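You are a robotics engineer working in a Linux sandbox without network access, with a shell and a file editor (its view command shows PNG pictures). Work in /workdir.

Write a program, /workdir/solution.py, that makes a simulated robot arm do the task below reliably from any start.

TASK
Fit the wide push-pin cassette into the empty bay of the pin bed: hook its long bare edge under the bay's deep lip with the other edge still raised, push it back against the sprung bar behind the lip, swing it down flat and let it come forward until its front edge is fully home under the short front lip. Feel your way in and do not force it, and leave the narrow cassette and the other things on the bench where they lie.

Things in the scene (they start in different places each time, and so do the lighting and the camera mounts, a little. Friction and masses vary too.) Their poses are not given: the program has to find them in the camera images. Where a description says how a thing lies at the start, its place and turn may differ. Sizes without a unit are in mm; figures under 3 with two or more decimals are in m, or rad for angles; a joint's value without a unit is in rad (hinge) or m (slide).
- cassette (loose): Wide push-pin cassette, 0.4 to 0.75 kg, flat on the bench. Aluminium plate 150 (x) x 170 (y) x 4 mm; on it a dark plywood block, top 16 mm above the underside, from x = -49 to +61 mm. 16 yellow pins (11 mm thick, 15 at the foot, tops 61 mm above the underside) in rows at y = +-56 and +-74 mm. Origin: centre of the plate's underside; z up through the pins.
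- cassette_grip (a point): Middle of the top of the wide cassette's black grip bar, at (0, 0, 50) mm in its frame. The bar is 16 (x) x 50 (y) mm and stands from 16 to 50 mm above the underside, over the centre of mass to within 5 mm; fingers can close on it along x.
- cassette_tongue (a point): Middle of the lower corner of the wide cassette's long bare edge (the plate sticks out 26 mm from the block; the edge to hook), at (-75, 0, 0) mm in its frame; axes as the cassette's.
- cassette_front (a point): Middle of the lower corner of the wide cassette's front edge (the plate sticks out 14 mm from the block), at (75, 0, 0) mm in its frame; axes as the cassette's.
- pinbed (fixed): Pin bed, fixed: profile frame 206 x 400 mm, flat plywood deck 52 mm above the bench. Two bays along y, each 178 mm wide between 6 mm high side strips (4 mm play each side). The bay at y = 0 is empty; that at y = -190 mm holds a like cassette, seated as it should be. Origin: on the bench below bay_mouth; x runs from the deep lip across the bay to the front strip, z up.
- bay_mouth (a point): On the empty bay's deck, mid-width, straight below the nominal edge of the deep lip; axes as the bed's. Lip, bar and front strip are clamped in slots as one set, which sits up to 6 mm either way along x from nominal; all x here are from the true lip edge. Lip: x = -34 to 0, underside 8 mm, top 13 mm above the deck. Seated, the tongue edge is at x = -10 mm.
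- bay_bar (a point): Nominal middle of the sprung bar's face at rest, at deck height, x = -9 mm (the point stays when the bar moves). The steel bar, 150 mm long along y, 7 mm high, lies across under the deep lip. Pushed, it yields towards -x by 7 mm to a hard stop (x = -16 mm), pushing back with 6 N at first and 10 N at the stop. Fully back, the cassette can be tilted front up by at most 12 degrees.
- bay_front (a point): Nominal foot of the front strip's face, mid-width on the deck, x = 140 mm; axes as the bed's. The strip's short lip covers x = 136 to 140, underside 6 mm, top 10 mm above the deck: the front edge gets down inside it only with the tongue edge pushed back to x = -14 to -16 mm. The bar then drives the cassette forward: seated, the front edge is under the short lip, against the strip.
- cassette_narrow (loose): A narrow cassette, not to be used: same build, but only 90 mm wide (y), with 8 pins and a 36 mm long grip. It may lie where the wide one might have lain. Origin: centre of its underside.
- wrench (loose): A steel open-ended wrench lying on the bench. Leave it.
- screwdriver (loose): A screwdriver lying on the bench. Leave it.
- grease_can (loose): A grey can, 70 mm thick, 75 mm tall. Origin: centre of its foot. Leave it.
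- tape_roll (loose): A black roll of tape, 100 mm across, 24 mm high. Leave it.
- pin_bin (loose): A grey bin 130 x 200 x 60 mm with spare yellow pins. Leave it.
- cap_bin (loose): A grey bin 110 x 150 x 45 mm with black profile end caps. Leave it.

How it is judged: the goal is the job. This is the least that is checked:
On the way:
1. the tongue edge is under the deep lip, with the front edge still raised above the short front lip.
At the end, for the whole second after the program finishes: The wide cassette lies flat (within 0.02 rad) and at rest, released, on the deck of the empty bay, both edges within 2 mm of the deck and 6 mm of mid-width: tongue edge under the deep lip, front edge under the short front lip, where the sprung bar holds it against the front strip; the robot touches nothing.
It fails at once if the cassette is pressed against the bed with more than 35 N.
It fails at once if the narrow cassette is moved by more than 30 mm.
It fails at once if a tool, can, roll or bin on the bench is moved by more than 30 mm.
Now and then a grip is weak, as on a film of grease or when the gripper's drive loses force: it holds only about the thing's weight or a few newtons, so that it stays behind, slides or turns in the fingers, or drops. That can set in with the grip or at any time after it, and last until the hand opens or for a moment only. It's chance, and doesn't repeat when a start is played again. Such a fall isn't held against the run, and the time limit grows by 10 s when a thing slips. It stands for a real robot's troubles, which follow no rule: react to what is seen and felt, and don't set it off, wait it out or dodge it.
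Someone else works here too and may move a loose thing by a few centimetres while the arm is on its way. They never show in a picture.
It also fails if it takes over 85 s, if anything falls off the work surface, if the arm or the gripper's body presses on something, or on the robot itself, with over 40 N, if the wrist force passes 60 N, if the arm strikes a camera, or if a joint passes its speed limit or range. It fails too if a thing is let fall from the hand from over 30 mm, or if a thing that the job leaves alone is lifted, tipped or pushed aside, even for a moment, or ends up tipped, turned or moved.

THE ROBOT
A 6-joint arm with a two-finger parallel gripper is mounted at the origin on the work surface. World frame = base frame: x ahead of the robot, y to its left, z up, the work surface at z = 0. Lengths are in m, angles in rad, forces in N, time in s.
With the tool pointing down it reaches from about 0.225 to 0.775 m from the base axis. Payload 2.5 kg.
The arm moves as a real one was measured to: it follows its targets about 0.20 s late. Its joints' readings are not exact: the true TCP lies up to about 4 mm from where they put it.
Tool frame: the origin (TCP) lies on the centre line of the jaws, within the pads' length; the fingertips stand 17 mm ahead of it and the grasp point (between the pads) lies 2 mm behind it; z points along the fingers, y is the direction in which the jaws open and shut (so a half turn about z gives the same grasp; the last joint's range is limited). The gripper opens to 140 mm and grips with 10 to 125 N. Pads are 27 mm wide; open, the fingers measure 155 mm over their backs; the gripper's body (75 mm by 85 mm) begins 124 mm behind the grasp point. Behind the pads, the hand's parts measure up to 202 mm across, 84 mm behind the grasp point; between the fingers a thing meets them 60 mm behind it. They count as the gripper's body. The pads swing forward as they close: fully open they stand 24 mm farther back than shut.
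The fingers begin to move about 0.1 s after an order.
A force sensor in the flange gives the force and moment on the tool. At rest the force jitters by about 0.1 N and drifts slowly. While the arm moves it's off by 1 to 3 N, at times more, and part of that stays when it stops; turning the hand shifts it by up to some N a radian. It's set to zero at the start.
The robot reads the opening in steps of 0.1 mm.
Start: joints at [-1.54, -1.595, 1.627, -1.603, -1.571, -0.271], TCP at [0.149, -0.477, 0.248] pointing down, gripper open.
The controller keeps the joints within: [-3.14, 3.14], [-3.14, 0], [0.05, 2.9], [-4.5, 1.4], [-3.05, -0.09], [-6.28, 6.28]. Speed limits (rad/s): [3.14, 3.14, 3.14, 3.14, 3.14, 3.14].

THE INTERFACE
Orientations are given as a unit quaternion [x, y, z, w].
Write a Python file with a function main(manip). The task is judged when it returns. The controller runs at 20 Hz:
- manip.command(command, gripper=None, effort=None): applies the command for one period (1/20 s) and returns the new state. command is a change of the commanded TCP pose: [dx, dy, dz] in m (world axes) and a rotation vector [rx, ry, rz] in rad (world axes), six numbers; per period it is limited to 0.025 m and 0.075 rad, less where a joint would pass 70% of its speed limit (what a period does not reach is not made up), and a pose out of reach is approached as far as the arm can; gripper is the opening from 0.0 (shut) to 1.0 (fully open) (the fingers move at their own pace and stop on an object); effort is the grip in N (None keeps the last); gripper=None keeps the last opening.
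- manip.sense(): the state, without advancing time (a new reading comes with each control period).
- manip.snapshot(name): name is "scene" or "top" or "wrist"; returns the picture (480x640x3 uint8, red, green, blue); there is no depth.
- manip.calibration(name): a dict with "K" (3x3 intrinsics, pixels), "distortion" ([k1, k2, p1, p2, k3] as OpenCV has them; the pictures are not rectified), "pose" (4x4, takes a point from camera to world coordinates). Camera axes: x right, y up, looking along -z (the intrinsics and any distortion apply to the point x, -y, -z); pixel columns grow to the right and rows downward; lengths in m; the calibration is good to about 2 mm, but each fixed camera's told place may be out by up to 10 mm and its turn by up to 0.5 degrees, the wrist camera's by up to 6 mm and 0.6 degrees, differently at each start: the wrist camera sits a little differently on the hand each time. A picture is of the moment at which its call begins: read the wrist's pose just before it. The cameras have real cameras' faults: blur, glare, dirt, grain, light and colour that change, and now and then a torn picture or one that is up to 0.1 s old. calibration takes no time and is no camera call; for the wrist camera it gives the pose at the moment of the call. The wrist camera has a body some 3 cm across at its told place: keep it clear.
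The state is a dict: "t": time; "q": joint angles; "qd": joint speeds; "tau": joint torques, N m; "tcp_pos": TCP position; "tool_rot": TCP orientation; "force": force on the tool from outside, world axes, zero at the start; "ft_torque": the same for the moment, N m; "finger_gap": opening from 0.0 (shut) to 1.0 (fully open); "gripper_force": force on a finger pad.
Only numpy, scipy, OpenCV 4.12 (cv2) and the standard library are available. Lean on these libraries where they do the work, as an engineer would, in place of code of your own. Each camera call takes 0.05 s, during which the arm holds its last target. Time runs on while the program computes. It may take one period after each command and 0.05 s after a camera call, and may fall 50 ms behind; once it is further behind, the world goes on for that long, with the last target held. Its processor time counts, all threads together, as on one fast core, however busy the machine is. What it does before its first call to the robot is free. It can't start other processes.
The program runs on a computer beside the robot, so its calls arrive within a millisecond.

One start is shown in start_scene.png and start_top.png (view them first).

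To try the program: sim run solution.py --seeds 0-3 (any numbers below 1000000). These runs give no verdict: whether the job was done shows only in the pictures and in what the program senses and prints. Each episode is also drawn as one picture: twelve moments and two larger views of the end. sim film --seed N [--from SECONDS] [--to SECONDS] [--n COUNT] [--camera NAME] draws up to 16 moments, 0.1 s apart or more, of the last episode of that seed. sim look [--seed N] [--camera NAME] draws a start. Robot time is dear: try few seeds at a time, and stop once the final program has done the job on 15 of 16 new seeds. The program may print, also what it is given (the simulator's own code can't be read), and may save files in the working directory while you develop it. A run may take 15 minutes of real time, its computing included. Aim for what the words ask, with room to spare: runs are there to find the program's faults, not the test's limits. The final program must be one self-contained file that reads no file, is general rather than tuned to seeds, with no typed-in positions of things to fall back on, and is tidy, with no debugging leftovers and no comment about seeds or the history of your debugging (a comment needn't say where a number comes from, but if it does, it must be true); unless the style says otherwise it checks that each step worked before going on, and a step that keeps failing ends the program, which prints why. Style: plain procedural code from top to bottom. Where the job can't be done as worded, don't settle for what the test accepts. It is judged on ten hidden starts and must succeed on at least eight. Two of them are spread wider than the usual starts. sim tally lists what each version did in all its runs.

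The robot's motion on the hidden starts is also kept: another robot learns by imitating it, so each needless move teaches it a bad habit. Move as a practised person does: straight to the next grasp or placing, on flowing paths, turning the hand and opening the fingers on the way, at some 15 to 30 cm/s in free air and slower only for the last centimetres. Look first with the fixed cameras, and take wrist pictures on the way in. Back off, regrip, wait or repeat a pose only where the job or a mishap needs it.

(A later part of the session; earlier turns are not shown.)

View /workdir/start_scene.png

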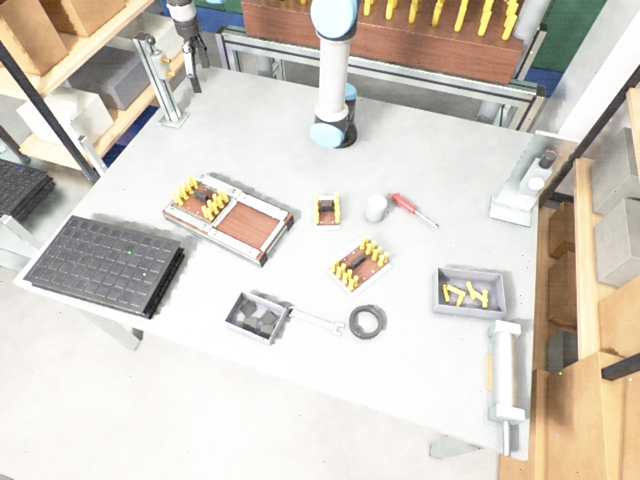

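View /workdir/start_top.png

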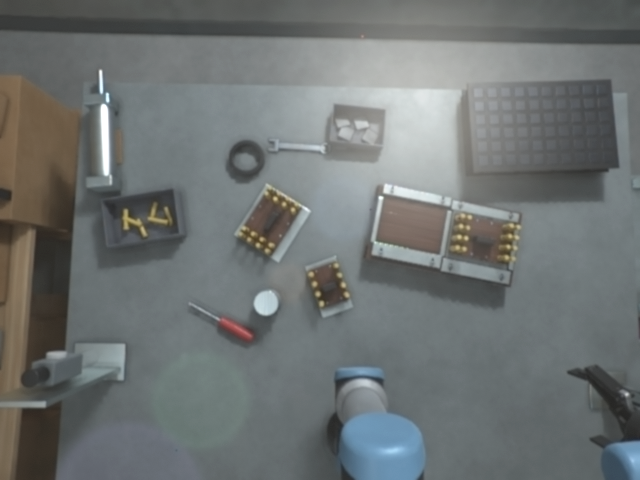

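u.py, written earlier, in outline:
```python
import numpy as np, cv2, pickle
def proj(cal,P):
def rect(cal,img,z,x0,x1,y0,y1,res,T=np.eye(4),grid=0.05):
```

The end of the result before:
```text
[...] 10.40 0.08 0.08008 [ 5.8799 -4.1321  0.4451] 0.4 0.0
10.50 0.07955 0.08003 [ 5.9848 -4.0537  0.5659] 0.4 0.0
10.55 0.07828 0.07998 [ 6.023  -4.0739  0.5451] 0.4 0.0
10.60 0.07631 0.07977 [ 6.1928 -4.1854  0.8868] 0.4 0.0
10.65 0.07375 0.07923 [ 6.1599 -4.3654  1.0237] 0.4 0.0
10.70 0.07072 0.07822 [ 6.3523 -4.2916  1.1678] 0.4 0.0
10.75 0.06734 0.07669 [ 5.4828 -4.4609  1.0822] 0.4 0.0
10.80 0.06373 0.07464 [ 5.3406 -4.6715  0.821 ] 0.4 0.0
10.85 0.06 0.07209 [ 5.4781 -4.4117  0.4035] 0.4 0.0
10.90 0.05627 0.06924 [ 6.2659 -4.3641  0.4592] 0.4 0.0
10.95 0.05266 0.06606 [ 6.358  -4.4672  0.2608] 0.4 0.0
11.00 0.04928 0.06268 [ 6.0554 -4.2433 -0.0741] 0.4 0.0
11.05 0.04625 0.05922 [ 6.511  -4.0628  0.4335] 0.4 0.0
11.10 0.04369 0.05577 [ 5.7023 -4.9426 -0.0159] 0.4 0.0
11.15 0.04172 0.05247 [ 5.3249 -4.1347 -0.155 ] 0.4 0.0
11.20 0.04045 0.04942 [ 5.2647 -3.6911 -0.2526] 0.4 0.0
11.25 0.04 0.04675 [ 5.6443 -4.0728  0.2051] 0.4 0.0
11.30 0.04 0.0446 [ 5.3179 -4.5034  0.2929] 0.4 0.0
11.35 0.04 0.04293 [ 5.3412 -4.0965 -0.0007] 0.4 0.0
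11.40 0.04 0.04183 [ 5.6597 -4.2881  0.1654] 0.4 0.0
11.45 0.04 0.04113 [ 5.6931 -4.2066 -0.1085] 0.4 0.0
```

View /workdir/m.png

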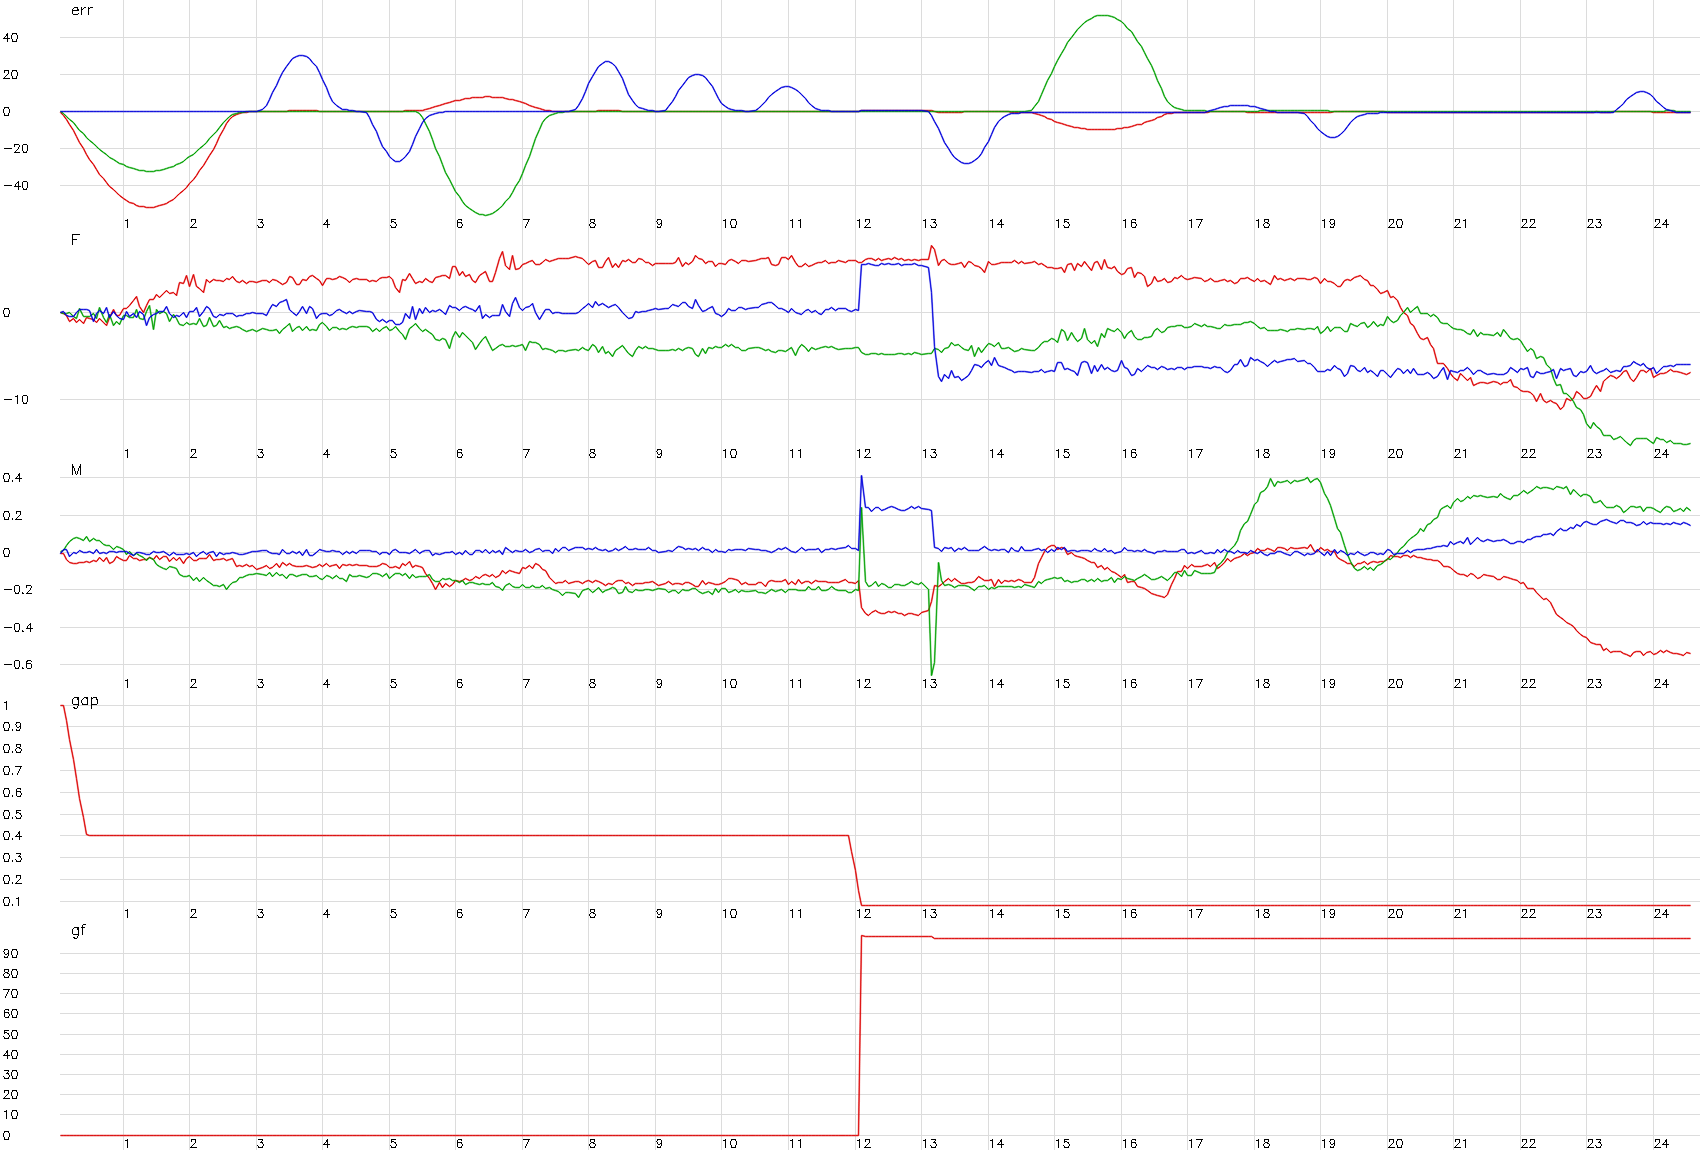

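```bash
cd /workdir; cat > vis.py <<'E'
import cv2
import numpy as np
from scipy.spatial.distance import cdist
from scipy.spatial.transform import Rotation

cv2.setNumThreads(1)
MM = 0.001

# The cassette, in its own frame.
PINS = np.array([(x, y) for x in (-36, -8, 20, 48) for y in (-74, -56, 56, 74)]) * MM
PIN_MIDDLE = 6 * MM            # pins and block are symmetric about this x
PIN_DISCS = np.array([(61, 5.5), (48, 5.5), (35, 5.5), (22, 7.5), (16, 7.5)]) * MM  # height, radius
PLATE_TOP, BLOCK_TOP, BAR_TOP, PIN_TOP = 4 * MM, 16 * MM, 50 * MM, 61 * MM
HALF_LENGTH, HALF_WIDTH = 75 * MM, 85 * MM

# The bay: origin on the deck below the true lip edge, axes as the bed's.
DECK = 52 * MM
SEATED_X, STOP_X = -10 * MM, -16 * MM   # tongue edge when seated, and with the bar fully back
BAY_PITCH = 190 * MM

YELLOW, LIGHT = 0, 1           # the picture channels in which edges are sought


# ---------------------------------------------------------------- geometry

def frame(position=(0, 0, 0), turn=(0, 0, 0)):
    """A 4x4 pose from a position and a rotation vector."""
    pose = np.eye(4)
    pose[:3, :3] = cv2.Rodrigues(np.array(turn, float))[0]
    pose[:3, 3] = position
    return pose


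def inverse(pose):
    return np.linalg.inv(pose)


def apply(pose, points):
    return np.asarray(points) @ pose[:3, :3].T + pose[:3, 3]


def turn_of(pose):
    return Rotation.from_matrix(pose[:3, :3]).as_rotvec()


def yaw_of(pose):
    return np.arctan2(pose[1, 0], pose[0, 0])


def tilt_of(pose):
    return np.arccos(np.clip(pose[2, 2], -1, 1))


HALF_TURN = frame(turn=(0, 0, np.pi))
OTHER_WAY = frame((2 * PIN_MIDDLE, 0, 0)) @ HALF_TURN   # leaves pins and block where they are


# ---------------------------------------------------------------- pictures

def make_view(image, calibration):
    """A picture split into colour channels, with its camera (OpenCV axes)."""
    sample = image[::8, ::8].reshape(-1, 3) + 1.0
    grey = np.median(sample / sample.mean(1, keepdims=True), axis=0)
    smooth = cv2.GaussianBlur(image.astype(np.float32), (5, 5), 0.9)
    red, green, blue = (c / float(g) for c, g in zip(cv2.split(smooth), grey))
    return {"K": calibration["K"], "distortion": np.asarray(calibration["distortion"], float),
            "pose": calibration["pose"] @ np.diag([1.0, -1.0, -1.0, 1.0]),
            "channels": (np.minimum(red, green) - blue, 60 * np.log(blue + 20)),
            "wood": (red - blue) / (red + blue + 20),
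            "clear": np.ones(image.shape[:2], np.float32)}


def project(view, pose, points):
    """Pixels of points given in the frame `pose`, and their derivatives by those points."""
    to_camera = inverse(view["pose"]) @ pose
    pixels, jacobian = cv2.projectPoints(apply(to_camera, points), np.zeros(3), np.zeros(3),
                                         view["K"], view["distortion"])
    return pixels[:, 0], jacobian[:, 3:6].reshape(-1, 2, 3) @ to_camera[:3, :3]


def sample(channel, pixels):
    """Values of a channel at an (n, m, 2) array of pixels; zero outside the picture."""
    return cv2.remap(channel, pixels.astype(np.float32), None, cv2.INTER_LINEAR)


def rectify(view, channel, middle, cells, step):
    """A channel as seen on the level square of (2 * cells + 1)^2 cells around `middle`."""
    size = 2 * cells + 1
    to_camera = inverse(view["pose"]) @ frame(middle - [cells * step, cells * step, 0])
    homography = to_camera[:3, [0, 1, 3]] * [step, step, 1]
    pixels = cv2.initUndistortRectifyMap(view["K"], view["distortion"], inverse(homography),
                                         np.eye(3), (size, size), cv2.CV_32FC2)[0]
    return sample(channel, pixels)


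def even_yellow(yellow, step):
    """Yellowness scaled by the yellowest thing nearby, which undoes glare and shade."""
    window = int(0.03 / step) | 1
    nearby = cv2.blur(cv2.dilate(yellow, np.ones((window, window))), (window, window))
    return np.clip((yellow - 6) / np.maximum(nearby, 30), 0, 1)


def match_pins(view, poses, reach):
    """Slide each cassette pose sideways, by up to `reach`, to where its pins match the picture
    best. The poses share about one place. Returns (score, pose) pairs, best first."""
    step, half = 2.5 * MM, 46
    slack = int(reach / step)
    eye = view["pose"][:3, 3]
    axes = np.array([[(x, y, BLOCK_TOP + 6 * MM), (x, y, PIN_TOP)] for x, y in PINS])
    middle = np.mean([apply(pose, (PIN_MIDDLE, 0, 40 * MM)) for pose in poses], axis=0)
    yellow = even_yellow(rectify(view, view["channels"][YELLOW], middle, half + slack, step), step)
    matches = []
    for pose in poses:
        rays = apply(pose, axes) - eye
        stretch = (middle[2] - eye[2]) / rays[..., 2:]
        cells = (eye + rays * stretch - middle)[..., :2] / step + half
        template = np.zeros((2 * half + 1, 2 * half + 1), np.uint8)
        cv2.polylines(template, np.int32(cells * 16), False, 255, 4, cv2.LINE_AA, 4)
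        template = cv2.GaussianBlur(template.astype(np.float32), (5, 5), 1.0)
        scores = cv2.matchTemplate(yellow, template, cv2.TM_CCOEFF_NORMED)
        _, score, _, where = cv2.minMaxLoc(scores)
        shift = (np.array(where) - slack) * step / stretch.mean()
        matches.append((score, frame((*shift, 0)) @ pose))
    return sorted(matches, key=lambda match: -match[0])


def straight_edges(edges, spacing=4 * MM):
    """Outline points along level edges (start, end, height in mm), bright on their left."""
    rows = []
    for start, end, height in edges:
        start, end = np.array(start) * MM, np.array(end) * MM
        length = np.linalg.norm(end - start)
        along = (end - start) / length
        for point in np.linspace(start, end, max(3, int(length / spacing))):
            rows.append((*point, height * MM, along[1], -along[0], LIGHT))
    return np.array(rows)


# An outline has a row per point: x, y, z, the level direction in which its channel falls, channel.
BAY_OUTLINE = straight_edges([
    ((0, -86), (0, 86), 13), ((-34, 86), (-34, -86), 13),            # deep lip
    ((-4, 94), (-30, 94), 13), ((-30, -94), (-4, -94), 13),
    ((136, 86), (136, -86), 10),                                     # short lip
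    ((16, 89), (114, 89), 6), ((114, 101), (16, 101), 6),            # side strips
    ((114, -89), (16, -89), 6), ((16, -101), (114, -101), 6)])
BLOCK_OUTLINE = straight_edges([((-49, -78), (-49, 78), 16), ((61, 78), (61, -78), 16)], 3 * MM)


def cassette_outline(view, pose):
    """The silhouette of the pins as this camera sees it, and the block's edges beside them."""
    eye = apply(inverse(pose), view["pose"][:3, 3])
    discs = np.array([(x, y, z, r) for x, y in PINS for z, r in PIN_DISCS])
    angles = np.linspace(0, 2 * np.pi, 12, endpoint=False)
    outward = np.tile(np.c_[np.cos(angles), np.sin(angles)], (len(discs), 1))
    rims = np.repeat(discs, len(angles), axis=0)
    rims = np.c_[rims[:, :2] + outward * rims[:, 3:], rims[:, 2], outward, np.full(len(rims), YELLOW)]

    def on_plate(points):
        stretch = eye[2] / (eye[2] - points[:, 2:3])
        return eye[:2] + (points[:, :2] - eye[:2]) * stretch, stretch[:, 0]

    centres, stretch = on_plate(discs)

    def clearance(outline, offset):
        spots = on_plate(outline)[0] + offset * outline[:, 3:5]
        return (cdist(spots, centres) - discs[:, 3] * stretch).min(1)

    rims = rims[clearance(rims, 0) > -0.1 * MM]
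    rims = rims[clearance(rims, 3 * MM) > 2 * MM]
    block = BLOCK_OUTLINE.copy()
    side_seen = (eye[:2] - block[:, :2])[:, 0] * block[:, 3] < 0
    block[side_seen, 2] = PLATE_TOP
    return np.vstack([rims, block[clearance(block, 0) > 3 * MM]])


def outline_pixels(view, pose, outline):
    """Pixels of an outline, its normals there, and how far along them each point moves with
    a small shift and turn of the pose."""
    pixels, derivative = project(view, pose, outline[:, :3])
    tangents = np.einsum("nij,nj->ni", derivative[..., :2], outline[:, [4, 3]] * [-1, 1])
    normals = tangents[:, ::-1] * [-1, 1] / np.linalg.norm(tangents, axis=1, keepdims=True)
    by_shift = np.einsum("ni,nij->nj", normals, derivative)
    return pixels, normals, np.c_[by_shift, np.cross(outline[:, :3], by_shift)]


def fit_outline(view, outline, start, spread, reaches=(7, 4, 3)):
    """Fit a pose to the edges in the picture. `spread` is how far the pose may be from `start`
    (shift and turn in its own axes). Bright areas bleed outwards, so a width for that is fitted
    per channel too. Returns the pose and which outline points are seen and which agree."""
    channel = outline[:, 5].astype(int)
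    prior = np.diag(1 / np.r_[spread, 1.0, 1.0])
    unknowns = np.zeros(8)
    for reach in reaches:
        pixels, normals, motion = outline_pixels(view, start @ frame(unknowns[:3], unknowns[3:6]), outline)
        motion = np.c_[motion, np.eye(2)[channel]]
        pixels += normals * unknowns[6 + channel, None]
        offsets = np.arange(-reach - 2, reach + 2.1, 0.5)
        probes = pixels[:, None] + offsets[:, None] * normals[:, None]
        profile = np.where(channel[:, None] == YELLOW, *(sample(c, probes) for c in view["channels"]))
        fall = np.maximum(profile[:, :-4] - profile[:, 4:], 0)
        offsets = offsets[2:-2]
        peak = np.argmax(fall * np.exp(-0.3 * (offsets / reach) ** 2), axis=1)
        strength = fall[np.arange(len(fall)), peak]
        crest = np.maximum(fall - 0.6 * strength[:, None], 0) * (abs(offsets - offsets[peak, None]) < 2.6)
        error = (crest * offsets).sum(1) / (crest.sum(1) + 1e-9)
        seen = sample(view["clear"], probes).min(1) > 0.99
        found = seen & (strength > 5)
        change = np.zeros(8)
        for tolerance in (reach, reach / 2, 1.0, 0.7):
            weight = found / np.hypot(1, (error - motion @ change) / tolerance)
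            change = np.linalg.lstsq(np.vstack([motion * weight[:, None], prior]),
                                     np.r_[error * weight, -prior @ unknowns], rcond=None)[0]
        unknowns += change
    agree = found & (abs(error - motion @ change) < 1.5)
    view["dbg"] = (pixels, normals, error, seen, agree, unknowns)
    return start @ frame(unknowns[:3], unknowns[3:6]), seen, agree


def match_bay(view, bay, reach, turns):
    """The bay pose near `bay` whose metal edges stand out best, and how well they do."""
    shifts = np.mgrid[-reach:reach + 1e-6:2 * MM, -reach:reach + 1e-6:2 * MM].reshape(2, -1).T
    best = (-np.inf, bay)
    for turn in turns:
        pose = bay @ frame((68 * MM, 0, 0), (0, 0, turn)) @ frame((-68 * MM, 0, 0))
        pixels, derivative = project(view, pose, BAY_OUTLINE[:, :3])
        across = np.einsum("nij,nj->ni", derivative[..., :2], BAY_OUTLINE[:, 3:5] * 3 * MM)[:, None]
        moved = pixels[:, None] + shifts @ derivative[..., :2].transpose(0, 2, 1)
        fall = sample(view["channels"][LIGHT], moved - across) - sample(view["channels"][LIGHT], moved + across)
        seen = sample(view["clear"], moved - across) * sample(view["clear"], moved + across)
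        scores = (np.clip(fall / 30, -1, 1) * (seen > 0.99)).mean(0)
        if scores.max() > best[0]:
            best = (scores.max(), pose @ frame((*shifts[scores.argmax()], 0)))
    return best


def facing(view, pose):
    """Positive if the tongue is on the side that `pose` says, negative if on the other: the black
    grip bar stands off the middle of the brown block, towards the tongue."""
    strip = np.array([(x, y, BAR_TOP) for x in np.linspace(-6, 1, 4) * MM for y in np.linspace(-20, 20, 11) * MM])
    brown = []
    for way in (pose, pose @ OTHER_WAY):
        brown.append(np.median(sample(view["wood"], project(view, way, strip)[0][None])))
    return brown[1] - brown[0]


def find_cassettes(view):
    """Every likely wide cassette in a fixed camera's picture: (score, pose), best first."""
    step, cells = 5 * MM, 160
    middle = np.array([0.45, 0, 0.06])
    yellow = even_yellow(rectify(view, view["channels"][YELLOW], middle, cells, step), step)
    xs, ys = np.meshgrid(*(middle[k] + step * np.arange(-cells, cells + 1) for k in (0, 1)))
    in_reach = (np.hypot(xs, ys) > 0.2) & (np.hypot(xs, ys) < 0.85) & (xs > 0.1)
    disc = cv2.getStructuringElement(cv2.MORPH_ELLIPSE, (39, 39)).astype(np.float32)
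    amount = cv2.filter2D(np.float32(yellow > 0.4) * in_reach, -1, disc)
    found = []
    for _ in range(5):
        _, most, _, (column, row) = cv2.minMaxLoc(amount)
        if most < 15:
            break
        cv2.circle(amount, (column, row), 27, 0, -1)
        place = (xs[row, column], ys[row, column], DECK / 2)
        poses = [frame(place, (0, 0, yaw)) @ frame((-PIN_MIDDLE, 0, 0)) for yaw in np.arange(0, np.pi, np.pi / 24)]
        found.append(match_pins(view, poses, 60 * MM)[0])
    return sorted(found, key=lambda match: -match[0])


def at_height(view, pose, height):
    """A level pose moved along the line of sight to its pins until it lies at `height`."""
    ray = apply(pose, (PIN_MIDDLE, 0, 40 * MM)) - view["pose"][:3, 3]
    return frame(ray * (height - pose[2, 3]) / ray[2]) @ pose


def settle_pins(view, pose):
    turns = [pose @ frame(turn=(0, 0, yaw)) for yaw in np.linspace(-0.08, 0.08, 5)]
    return match_pins(view, turns, 15 * MM)[0]


def survey(view):
    """The loose wide cassette (either way round) and the empty bay, or None."""
    cassettes = [pose for score, pose in find_cassettes(view) if score > 0.35]
    bays = []
    for pose in cassettes[:3]:
        seated = settle_pins(view, at_height(view, pose, DECK))[1]
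        for way in (seated, seated @ OTHER_WAY):
            guess = way @ frame((-HALF_LENGTH - SEATED_X, BAY_PITCH, 0))
            bays.append(match_bay(view, guess, 16 * MM, (-0.04, 0, 0.04)))
    if not bays:
        return None
    score, bay = max(bays, key=lambda match: match[0])
    bay = fit_outline(view, BAY_OUTLINE, bay, (0.01, 0.01, 1e-4, 1e-4, 1e-4, 0.05), (2, 2))[0]
    bed_middle = apply(bay, (0.06, -BAY_PITCH / 2, 0))
    loose = [settle_pins(view, at_height(view, pose, 0)) for pose in cassettes
             if np.linalg.norm(pose[:2, 3] - bed_middle[:2]) > 0.19]
    view["dbg"] = (sorted([round(float(b[0]),2) for b in bays])[::-1], sorted([round(l[0],2) for l in loose])[::-1])
    if score < 0.3 or not loose:
        return None
    return max(loose, key=lambda match: match[0])[1], bay
E
cat > t1.py <<'E'
from u import *; import vis as V, time, sys, glob
g=pickle.load(open('d/g0.pkl','rb'))
cam=sys.argv[1]
items=[('g0',g[cam][1])]+[(f[2:-4],cv2.imread(f)[...,::-1].copy()) for f in sorted(glob.glob('L/%s_*.png'%cam))]
out=[]
for n,im in items:
    t=time.process_time();v=V.make_view(im,g[cam][0]);r=V.survey(v);t=time.process_time()-t
    o=im[...,::-1].copy()
    if r:
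        c,b=r
        for p in V.project(v,c,np.c_[V.PINS,np.full(16,.061)])[0]: cv2.circle(o,tuple(np.int32(p.round())),1,(255,0,255),-1)
        for p in V.project(v,b,V.BAY_OUTLINE[:,:3])[0]: o[int(round(p[1])),int(round(p[0]))]=(0,0,255)
        print(n,'%.2f'%t,v['dbg'],c[:2,3],'%.0f'%np.degrees(V.yaw_of(c)),b[:2,3],'%.1f'%np.degrees(V.yaw_of(b)),'%.3f'%V.facing(v,c))
    else: print(n,'FAIL',v.get('dbg'))
    o=o[130:370,100:620] if cam=='top' else o[130:370,60:580]
    cv2.putText(o,n,(5,15),0,.5,(0,255,0));out.append(o)
while len(out)%4: out.append(out[0]*0)
for k in range(0,len(out),24): cv2.imwrite('m_%d.png'%(k//24),np.vstack([np.hstack(out[i:i+4]) for i in range(k,min(k+24,len(out)),4)]))
E
mkdir -p L; for s in $(seq 1 47); do f=$(sim look --seed $s --camera top | sed 's/picture: //'); mv $f L/top_$(printf %02d $s).png; done;  OMP_NUM_THREADS=1 python3 t1.py top
```

```text
g0 0.26 ([0.9, 0.24, 0.2, 0.08, 0.08, 0.03], [0.77, 0.54, 0.39]) [0.5789 0.1455] 148 [ 0.5333 -0.1923] -11.4 -0.028
top_01 0.24 ([0.8, 0.15, 0.15, 0.14, 0.08, 0.03], [0.83, 0.57, 0.39]) [0.4833 0.3524] 105 [ 0.4232 -0.1064] 10.9 -0.044
top_02 0.25 ([0.73, 0.2, 0.14, 0.06, 0.06, 0.05], [0.81, 0.55, 0.48]) [0.4244 0.3192] 105 [ 0.3532 -0.3324] -10.7 -0.100
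top_03 0.26 ([0.83, 0.26, 0.18, 0.17, 0.05, 0.05], [0.79, 0.54, 0.47]) [0.5116 0.0684] 82 [ 0.5041 -0.2116] -0.0 0.120
top_04 0.30 ([0.76, 0.09, 0.08, 0.08, 0.05, 0.03], [0.77, 0.66, 0.54, 0.53]) [0.5329 0.1301] 150 [ 0.5061 -0.231 ] -11.0 0.104
top_05 0.30 ([0.81, 0.13, 0.11, 0.07, 0.04, 0.03], [0.83, 0.53]) [ 0.5689 -0.006 ] 35 [ 0.4745 -0.2762] -5.1 0.096
top_06 0.32 ([0.85, 0.21, 0.17, 0.07, 0.07, 0.05], [0.84, 0.55, 0.36]) [0.5255 0.3418] 40 [ 0.3902 -0.2261] -4.0 -0.084
top_07 0.32 ([0.93, 0.26, 0.19, 0.1, 0.06, 0.03], [0.78, 0.4, 0.35]) [0.4978 0.2312] 45 [ 0.3666 -0.3185] -8.4 0.131
top_08 0.32 ([0.81, 0.21, 0.16, 0.12, 0.08, 0.04], [0.85, 0.43, 0.38]) [0.5682 0.1919] 55 [ 0.4189 -0.2202] 4.7 -0.118
top_09 0.32 ([0.72, 0.22, 0.13, 0.1, 0.08, 0.06], [0.77, 0.46]) [0.4375 0.3874] 20 [ 0.4189 -0.2673] 7.0 -0.083
top_10 0.32 ([0.74, 0.22, 0.17, 0.09, 0.06, 0.02], [0.84, 0.59, 0.56]) [0.6209 0.0261] 127 [ 0.4898 -0.2825] -10.3 0.077
top_11 0.32 ([0.62, 0.17, 0.13, 0.03, 0.02, 0.02], [0.73, 0.54, 0.5]) [0.4367 0.1156] 130 [ 0.4108 -0.3096] -11.0 0.027
top_12 0.33 ([0.81, 0.14, 0.09, 0.09, 0.09, 0.04], [0.82, 0.57, 0.39, 0.35]) [0.5793 0.0081] 160 [ 0.4287 -0.2572] -8.3 0.111
top_13 0.32 ([0.72, 0.21, 0.15, 0.1, 0.07, 0.04], [0.78, 0.56, 0.38]) [0.4775 0.0532] 75 [ 0.4751 -0.2979] -5.6 0.065
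top_14 0.33 ([0.79, 0.21, 0.17, 0.16, 0.08, 0.08], [0.85, 0.55, 0.52]) [0.515  0.3322] 148 [ 0.5232 -0.2257] 6.3 0.052
top_15 0.33 ([0.89, 0.22, 0.16, 0.12, 0.09, 0.06], [0.79, 0.45, 0.38]) [0.6241 0.0266] 135 [ 0.4684 -0.2871] -12.3 0.078
top_16 0.33 ([0.94, 0.27, 0.19, 0.12, 0.11, 0.07], [0.72, 0.53, 0.38]) [0.567 0.268] 80 [ 0.3725 -0.352 ] -3.1 0.155
top_17 0.33 ([0.79, 0.22, 0.17, 0.11, 0.1, 0.08], [0.81, 0.5, 0.38]) [0.5028 0.2083] 165 [ 0.4744 -0.1804] -4.5 -0.126
top_18 0.32 ([0.77, 0.24, 0.15, 0.1, 0.04, 0.02], [0.75, 0.39]) [0.5945 0.2062] 37 [ 0.3976 -0.2425] -11.8 0.097
top_19 0.32 ([0.79, 0.22, 0.17, 0.12, 0.1, 0.04], [0.84, 0.7, 0.46]) [0.4808 0.3301] 2 [ 0.4106 -0.2307] -10.7 0.111
top_20 0.31 ([0.7, 0.2, 0.14, 0.1, 0.07, 0.03], [0.85, 0.55]) [0.471  0.3326] 62 [ 0.3742 -0.2267] 0.3 0.103
top_21 0.33 ([0.87, 0.24, 0.21, 0.06, 0.03, 0.02], [0.79, 0.51, 0.38]) [0.4672 0.1187] 43 [ 0.4986 -0.1381] -9.1 0.118
top_22 0.33 ([0.9, 0.23, 0.2, 0.08, 0.08, 0.07], [0.84, 0.53, 0.39]) [0.6151 0.197 ] 118 [ 0.3653 -0.3607] 3.2 -0.101
top_23 0.33 ([0.61, 0.22, 0.13, 0.09, 0.06, 0.06], [0.8, 0.55, 0.44]) [0.4688 0.3906] 92 [ 0.4041 -0.257 ] -11.0 -0.145
top_24 0.32 ([0.87, 0.15, 0.15, 0.08, 0.05, 0.03], [0.78, 0.48, 0.44]) [0.5252 0.1148] 152 [ 0.494  -0.3435] -1.7 0.226
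top_25 0.31 ([0.79, 0.28, 0.15, 0.08, 0.07, 0.05], [0.79, 0.48, 0.39]) [0.527  0.1008] 13 [ 0.5002 -0.2335] -2.3 0.113
top_26 0.31 ([0.68, 0.18, 0.12, 0.12, 0.02, 0.02], [0.87, 0.7, 0.58]) [0.4988 0.4034] 80 [ 0.4239 -0.2532] 3.1 0.077
top_27 0.23 ([0.75, 0.21, 0.15, 0.11, 0.06, 0.04], [0.82, 0.54, 0.35]) [0.4852 0.3882] 75 [ 0.4076 -0.3165] -2.8 -0.173
top_28 0.23 ([0.84, 0.24, 0.18, 0.1, 0.1, 0.04], [0.76, 0.56, 0.41]) [0.5179 0.0614] 118 [ 0.4156 -0.2098] -11.8 -0.128
top_29 0.30 ([0.93, 0.47, 0.26, 0.13, 0.07, 0.0], [0.78, 0.51, 0.38, 0.37]) [0.5923 0.014 ] 167 [ 0.4691 -0.2204] -4.8 -0.109
top_30 0.33 ([0.93, 0.24, 0.2, 0.11, 0.08, 0.05], [0.82, 0.54, 0.54]) [0.6088 0.0344] 13 [ 0.3914 -0.2766] 3.1 0.130
top_31 0.23 ([0.71, 0.22, 0.14, 0.13, 0.06, 0.05], [0.85, 0.55, 0.38]) [0.5594 0.3626] 75 [ 0.4391 -0.2621] -2.5 0.112
top_32 0.26 ([0.89, 0.24, 0.2, 0.07, 0.07, 0.05], [0.85, 0.46, 0.43]) [0.5526 0.2134] 20 [ 0.4597 -0.1429] -3.4 0.025
top_33 0.32 ([0.92, 0.25, 0.2, 0.09, 0.07, 0.06], [0.81, 0.47, 0.36]) [ 0.5047 -0.0207] 148 [ 0.4056 -0.2905] -7.7 0.125
top_34 0.33 ([0.78, 0.15, 0.13, 0.13, 0.04, 0.02], [0.73, 0.55, 0.46]) [0.491  0.1801] 135 [ 0.512  -0.2513] 8.1 -0.103
top_35 0.33 ([0.96, 0.28, 0.21, 0.13, 0.1, 0.07], [0.82, 0.53, 0.49]) [0.4999 0.3827] 35 [ 0.3839 -0.2318] 10.5 0.153
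top_36 0.33 ([0.79, 0.22, 0.16, 0.09, 0.08, 0.07], [0.84, 0.48, 0.36]) [0.4205 0.3239] 40 [ 0.3683 -0.3075] -3.4 0.162
top_37 0.34 ([0.89, 0.21, 0.17, 0.17, 0.07, 0.03], [0.76, 0.52, 0.37]) [0.491  0.0982] 133 [ 0.4526 -0.3492] 5.2 -0.119
top_38 0.33 ([0.86, 0.3, 0.19, 0.17, 0.15, 0.03], [0.8, 0.38, 0.37]) [0.5843 0.2318] 37 [ 0.5126 -0.2488] 1.5 -0.102
top_39 0.33 ([0.49, 0.22, 0.16, 0.11, 0.07, 0.03], [0.82, 0.56, 0.45]) [0.4711 0.2906] 138 [ 0.418  -0.1152] -4.2 -0.092
top_40 0.30 ([0.84, 0.23, 0.18, 0.16, 0.09, 0.05], [0.74, 0.55, 0.46]) [0.3881 0.2665] 127 [ 0.5025 -0.2149] -10.0 -0.105
top_41 0.24 ([0.89, 0.19, 0.17, 0.12, 0.04, 0.03], [0.84, 0.54, 0.38]) [0.6121 0.2473] 95 [ 0.5364 -0.2044] 6.9 -0.017
top_42 0.25 ([0.79, 0.23, 0.17, 0.09, 0.08, 0.07], [0.88, 0.57, 0.39]) [0.5831 0.3975] 137 [ 0.4407 -0.2185] 2.6 -0.094
top_43 0.25 ([0.89, 0.23, 0.18, 0.11, 0.1, 0.07], [0.79, 0.51, 0.4]) [0.4323 0.2423] 82 [ 0.3984 -0.3003] 6.3 0.108
top_44 0.23 ([0.85, 0.24, 0.16, 0.1, 0.07, 0.02], [0.74, 0.45, 0.4]) [0.4277 0.2094] 110 [ 0.4013 -0.3132] 11.7 -0.081
top_45 0.23 ([0.91, 0.27, 0.22, 0.09, 0.07, 0.03], [0.79, 0.51, 0.35]) [ 0.5605 -0.0127] 62 [ 0.4733 -0.2696] 6.6 0.129
top_46 0.23 ([0.79, 0.42, 0.06, 0.03, 0.03, 0.01], [0.82, 0.55, 0.51, 0.47]) [0.494  0.1539] 23 [ 0.4721 -0.2256] 2.7 -0.073
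top_47 0.24 ([0.9, 0.23, 0.2, 0.09, 0.07, 0.06], [0.81, 0.54, 0.38]) [0.4697 0.3258] 40 [ 0.4744 -0.2326] -8.2 -0.070
```

View /workdir/m_0.png

View /workdir/m_1.png

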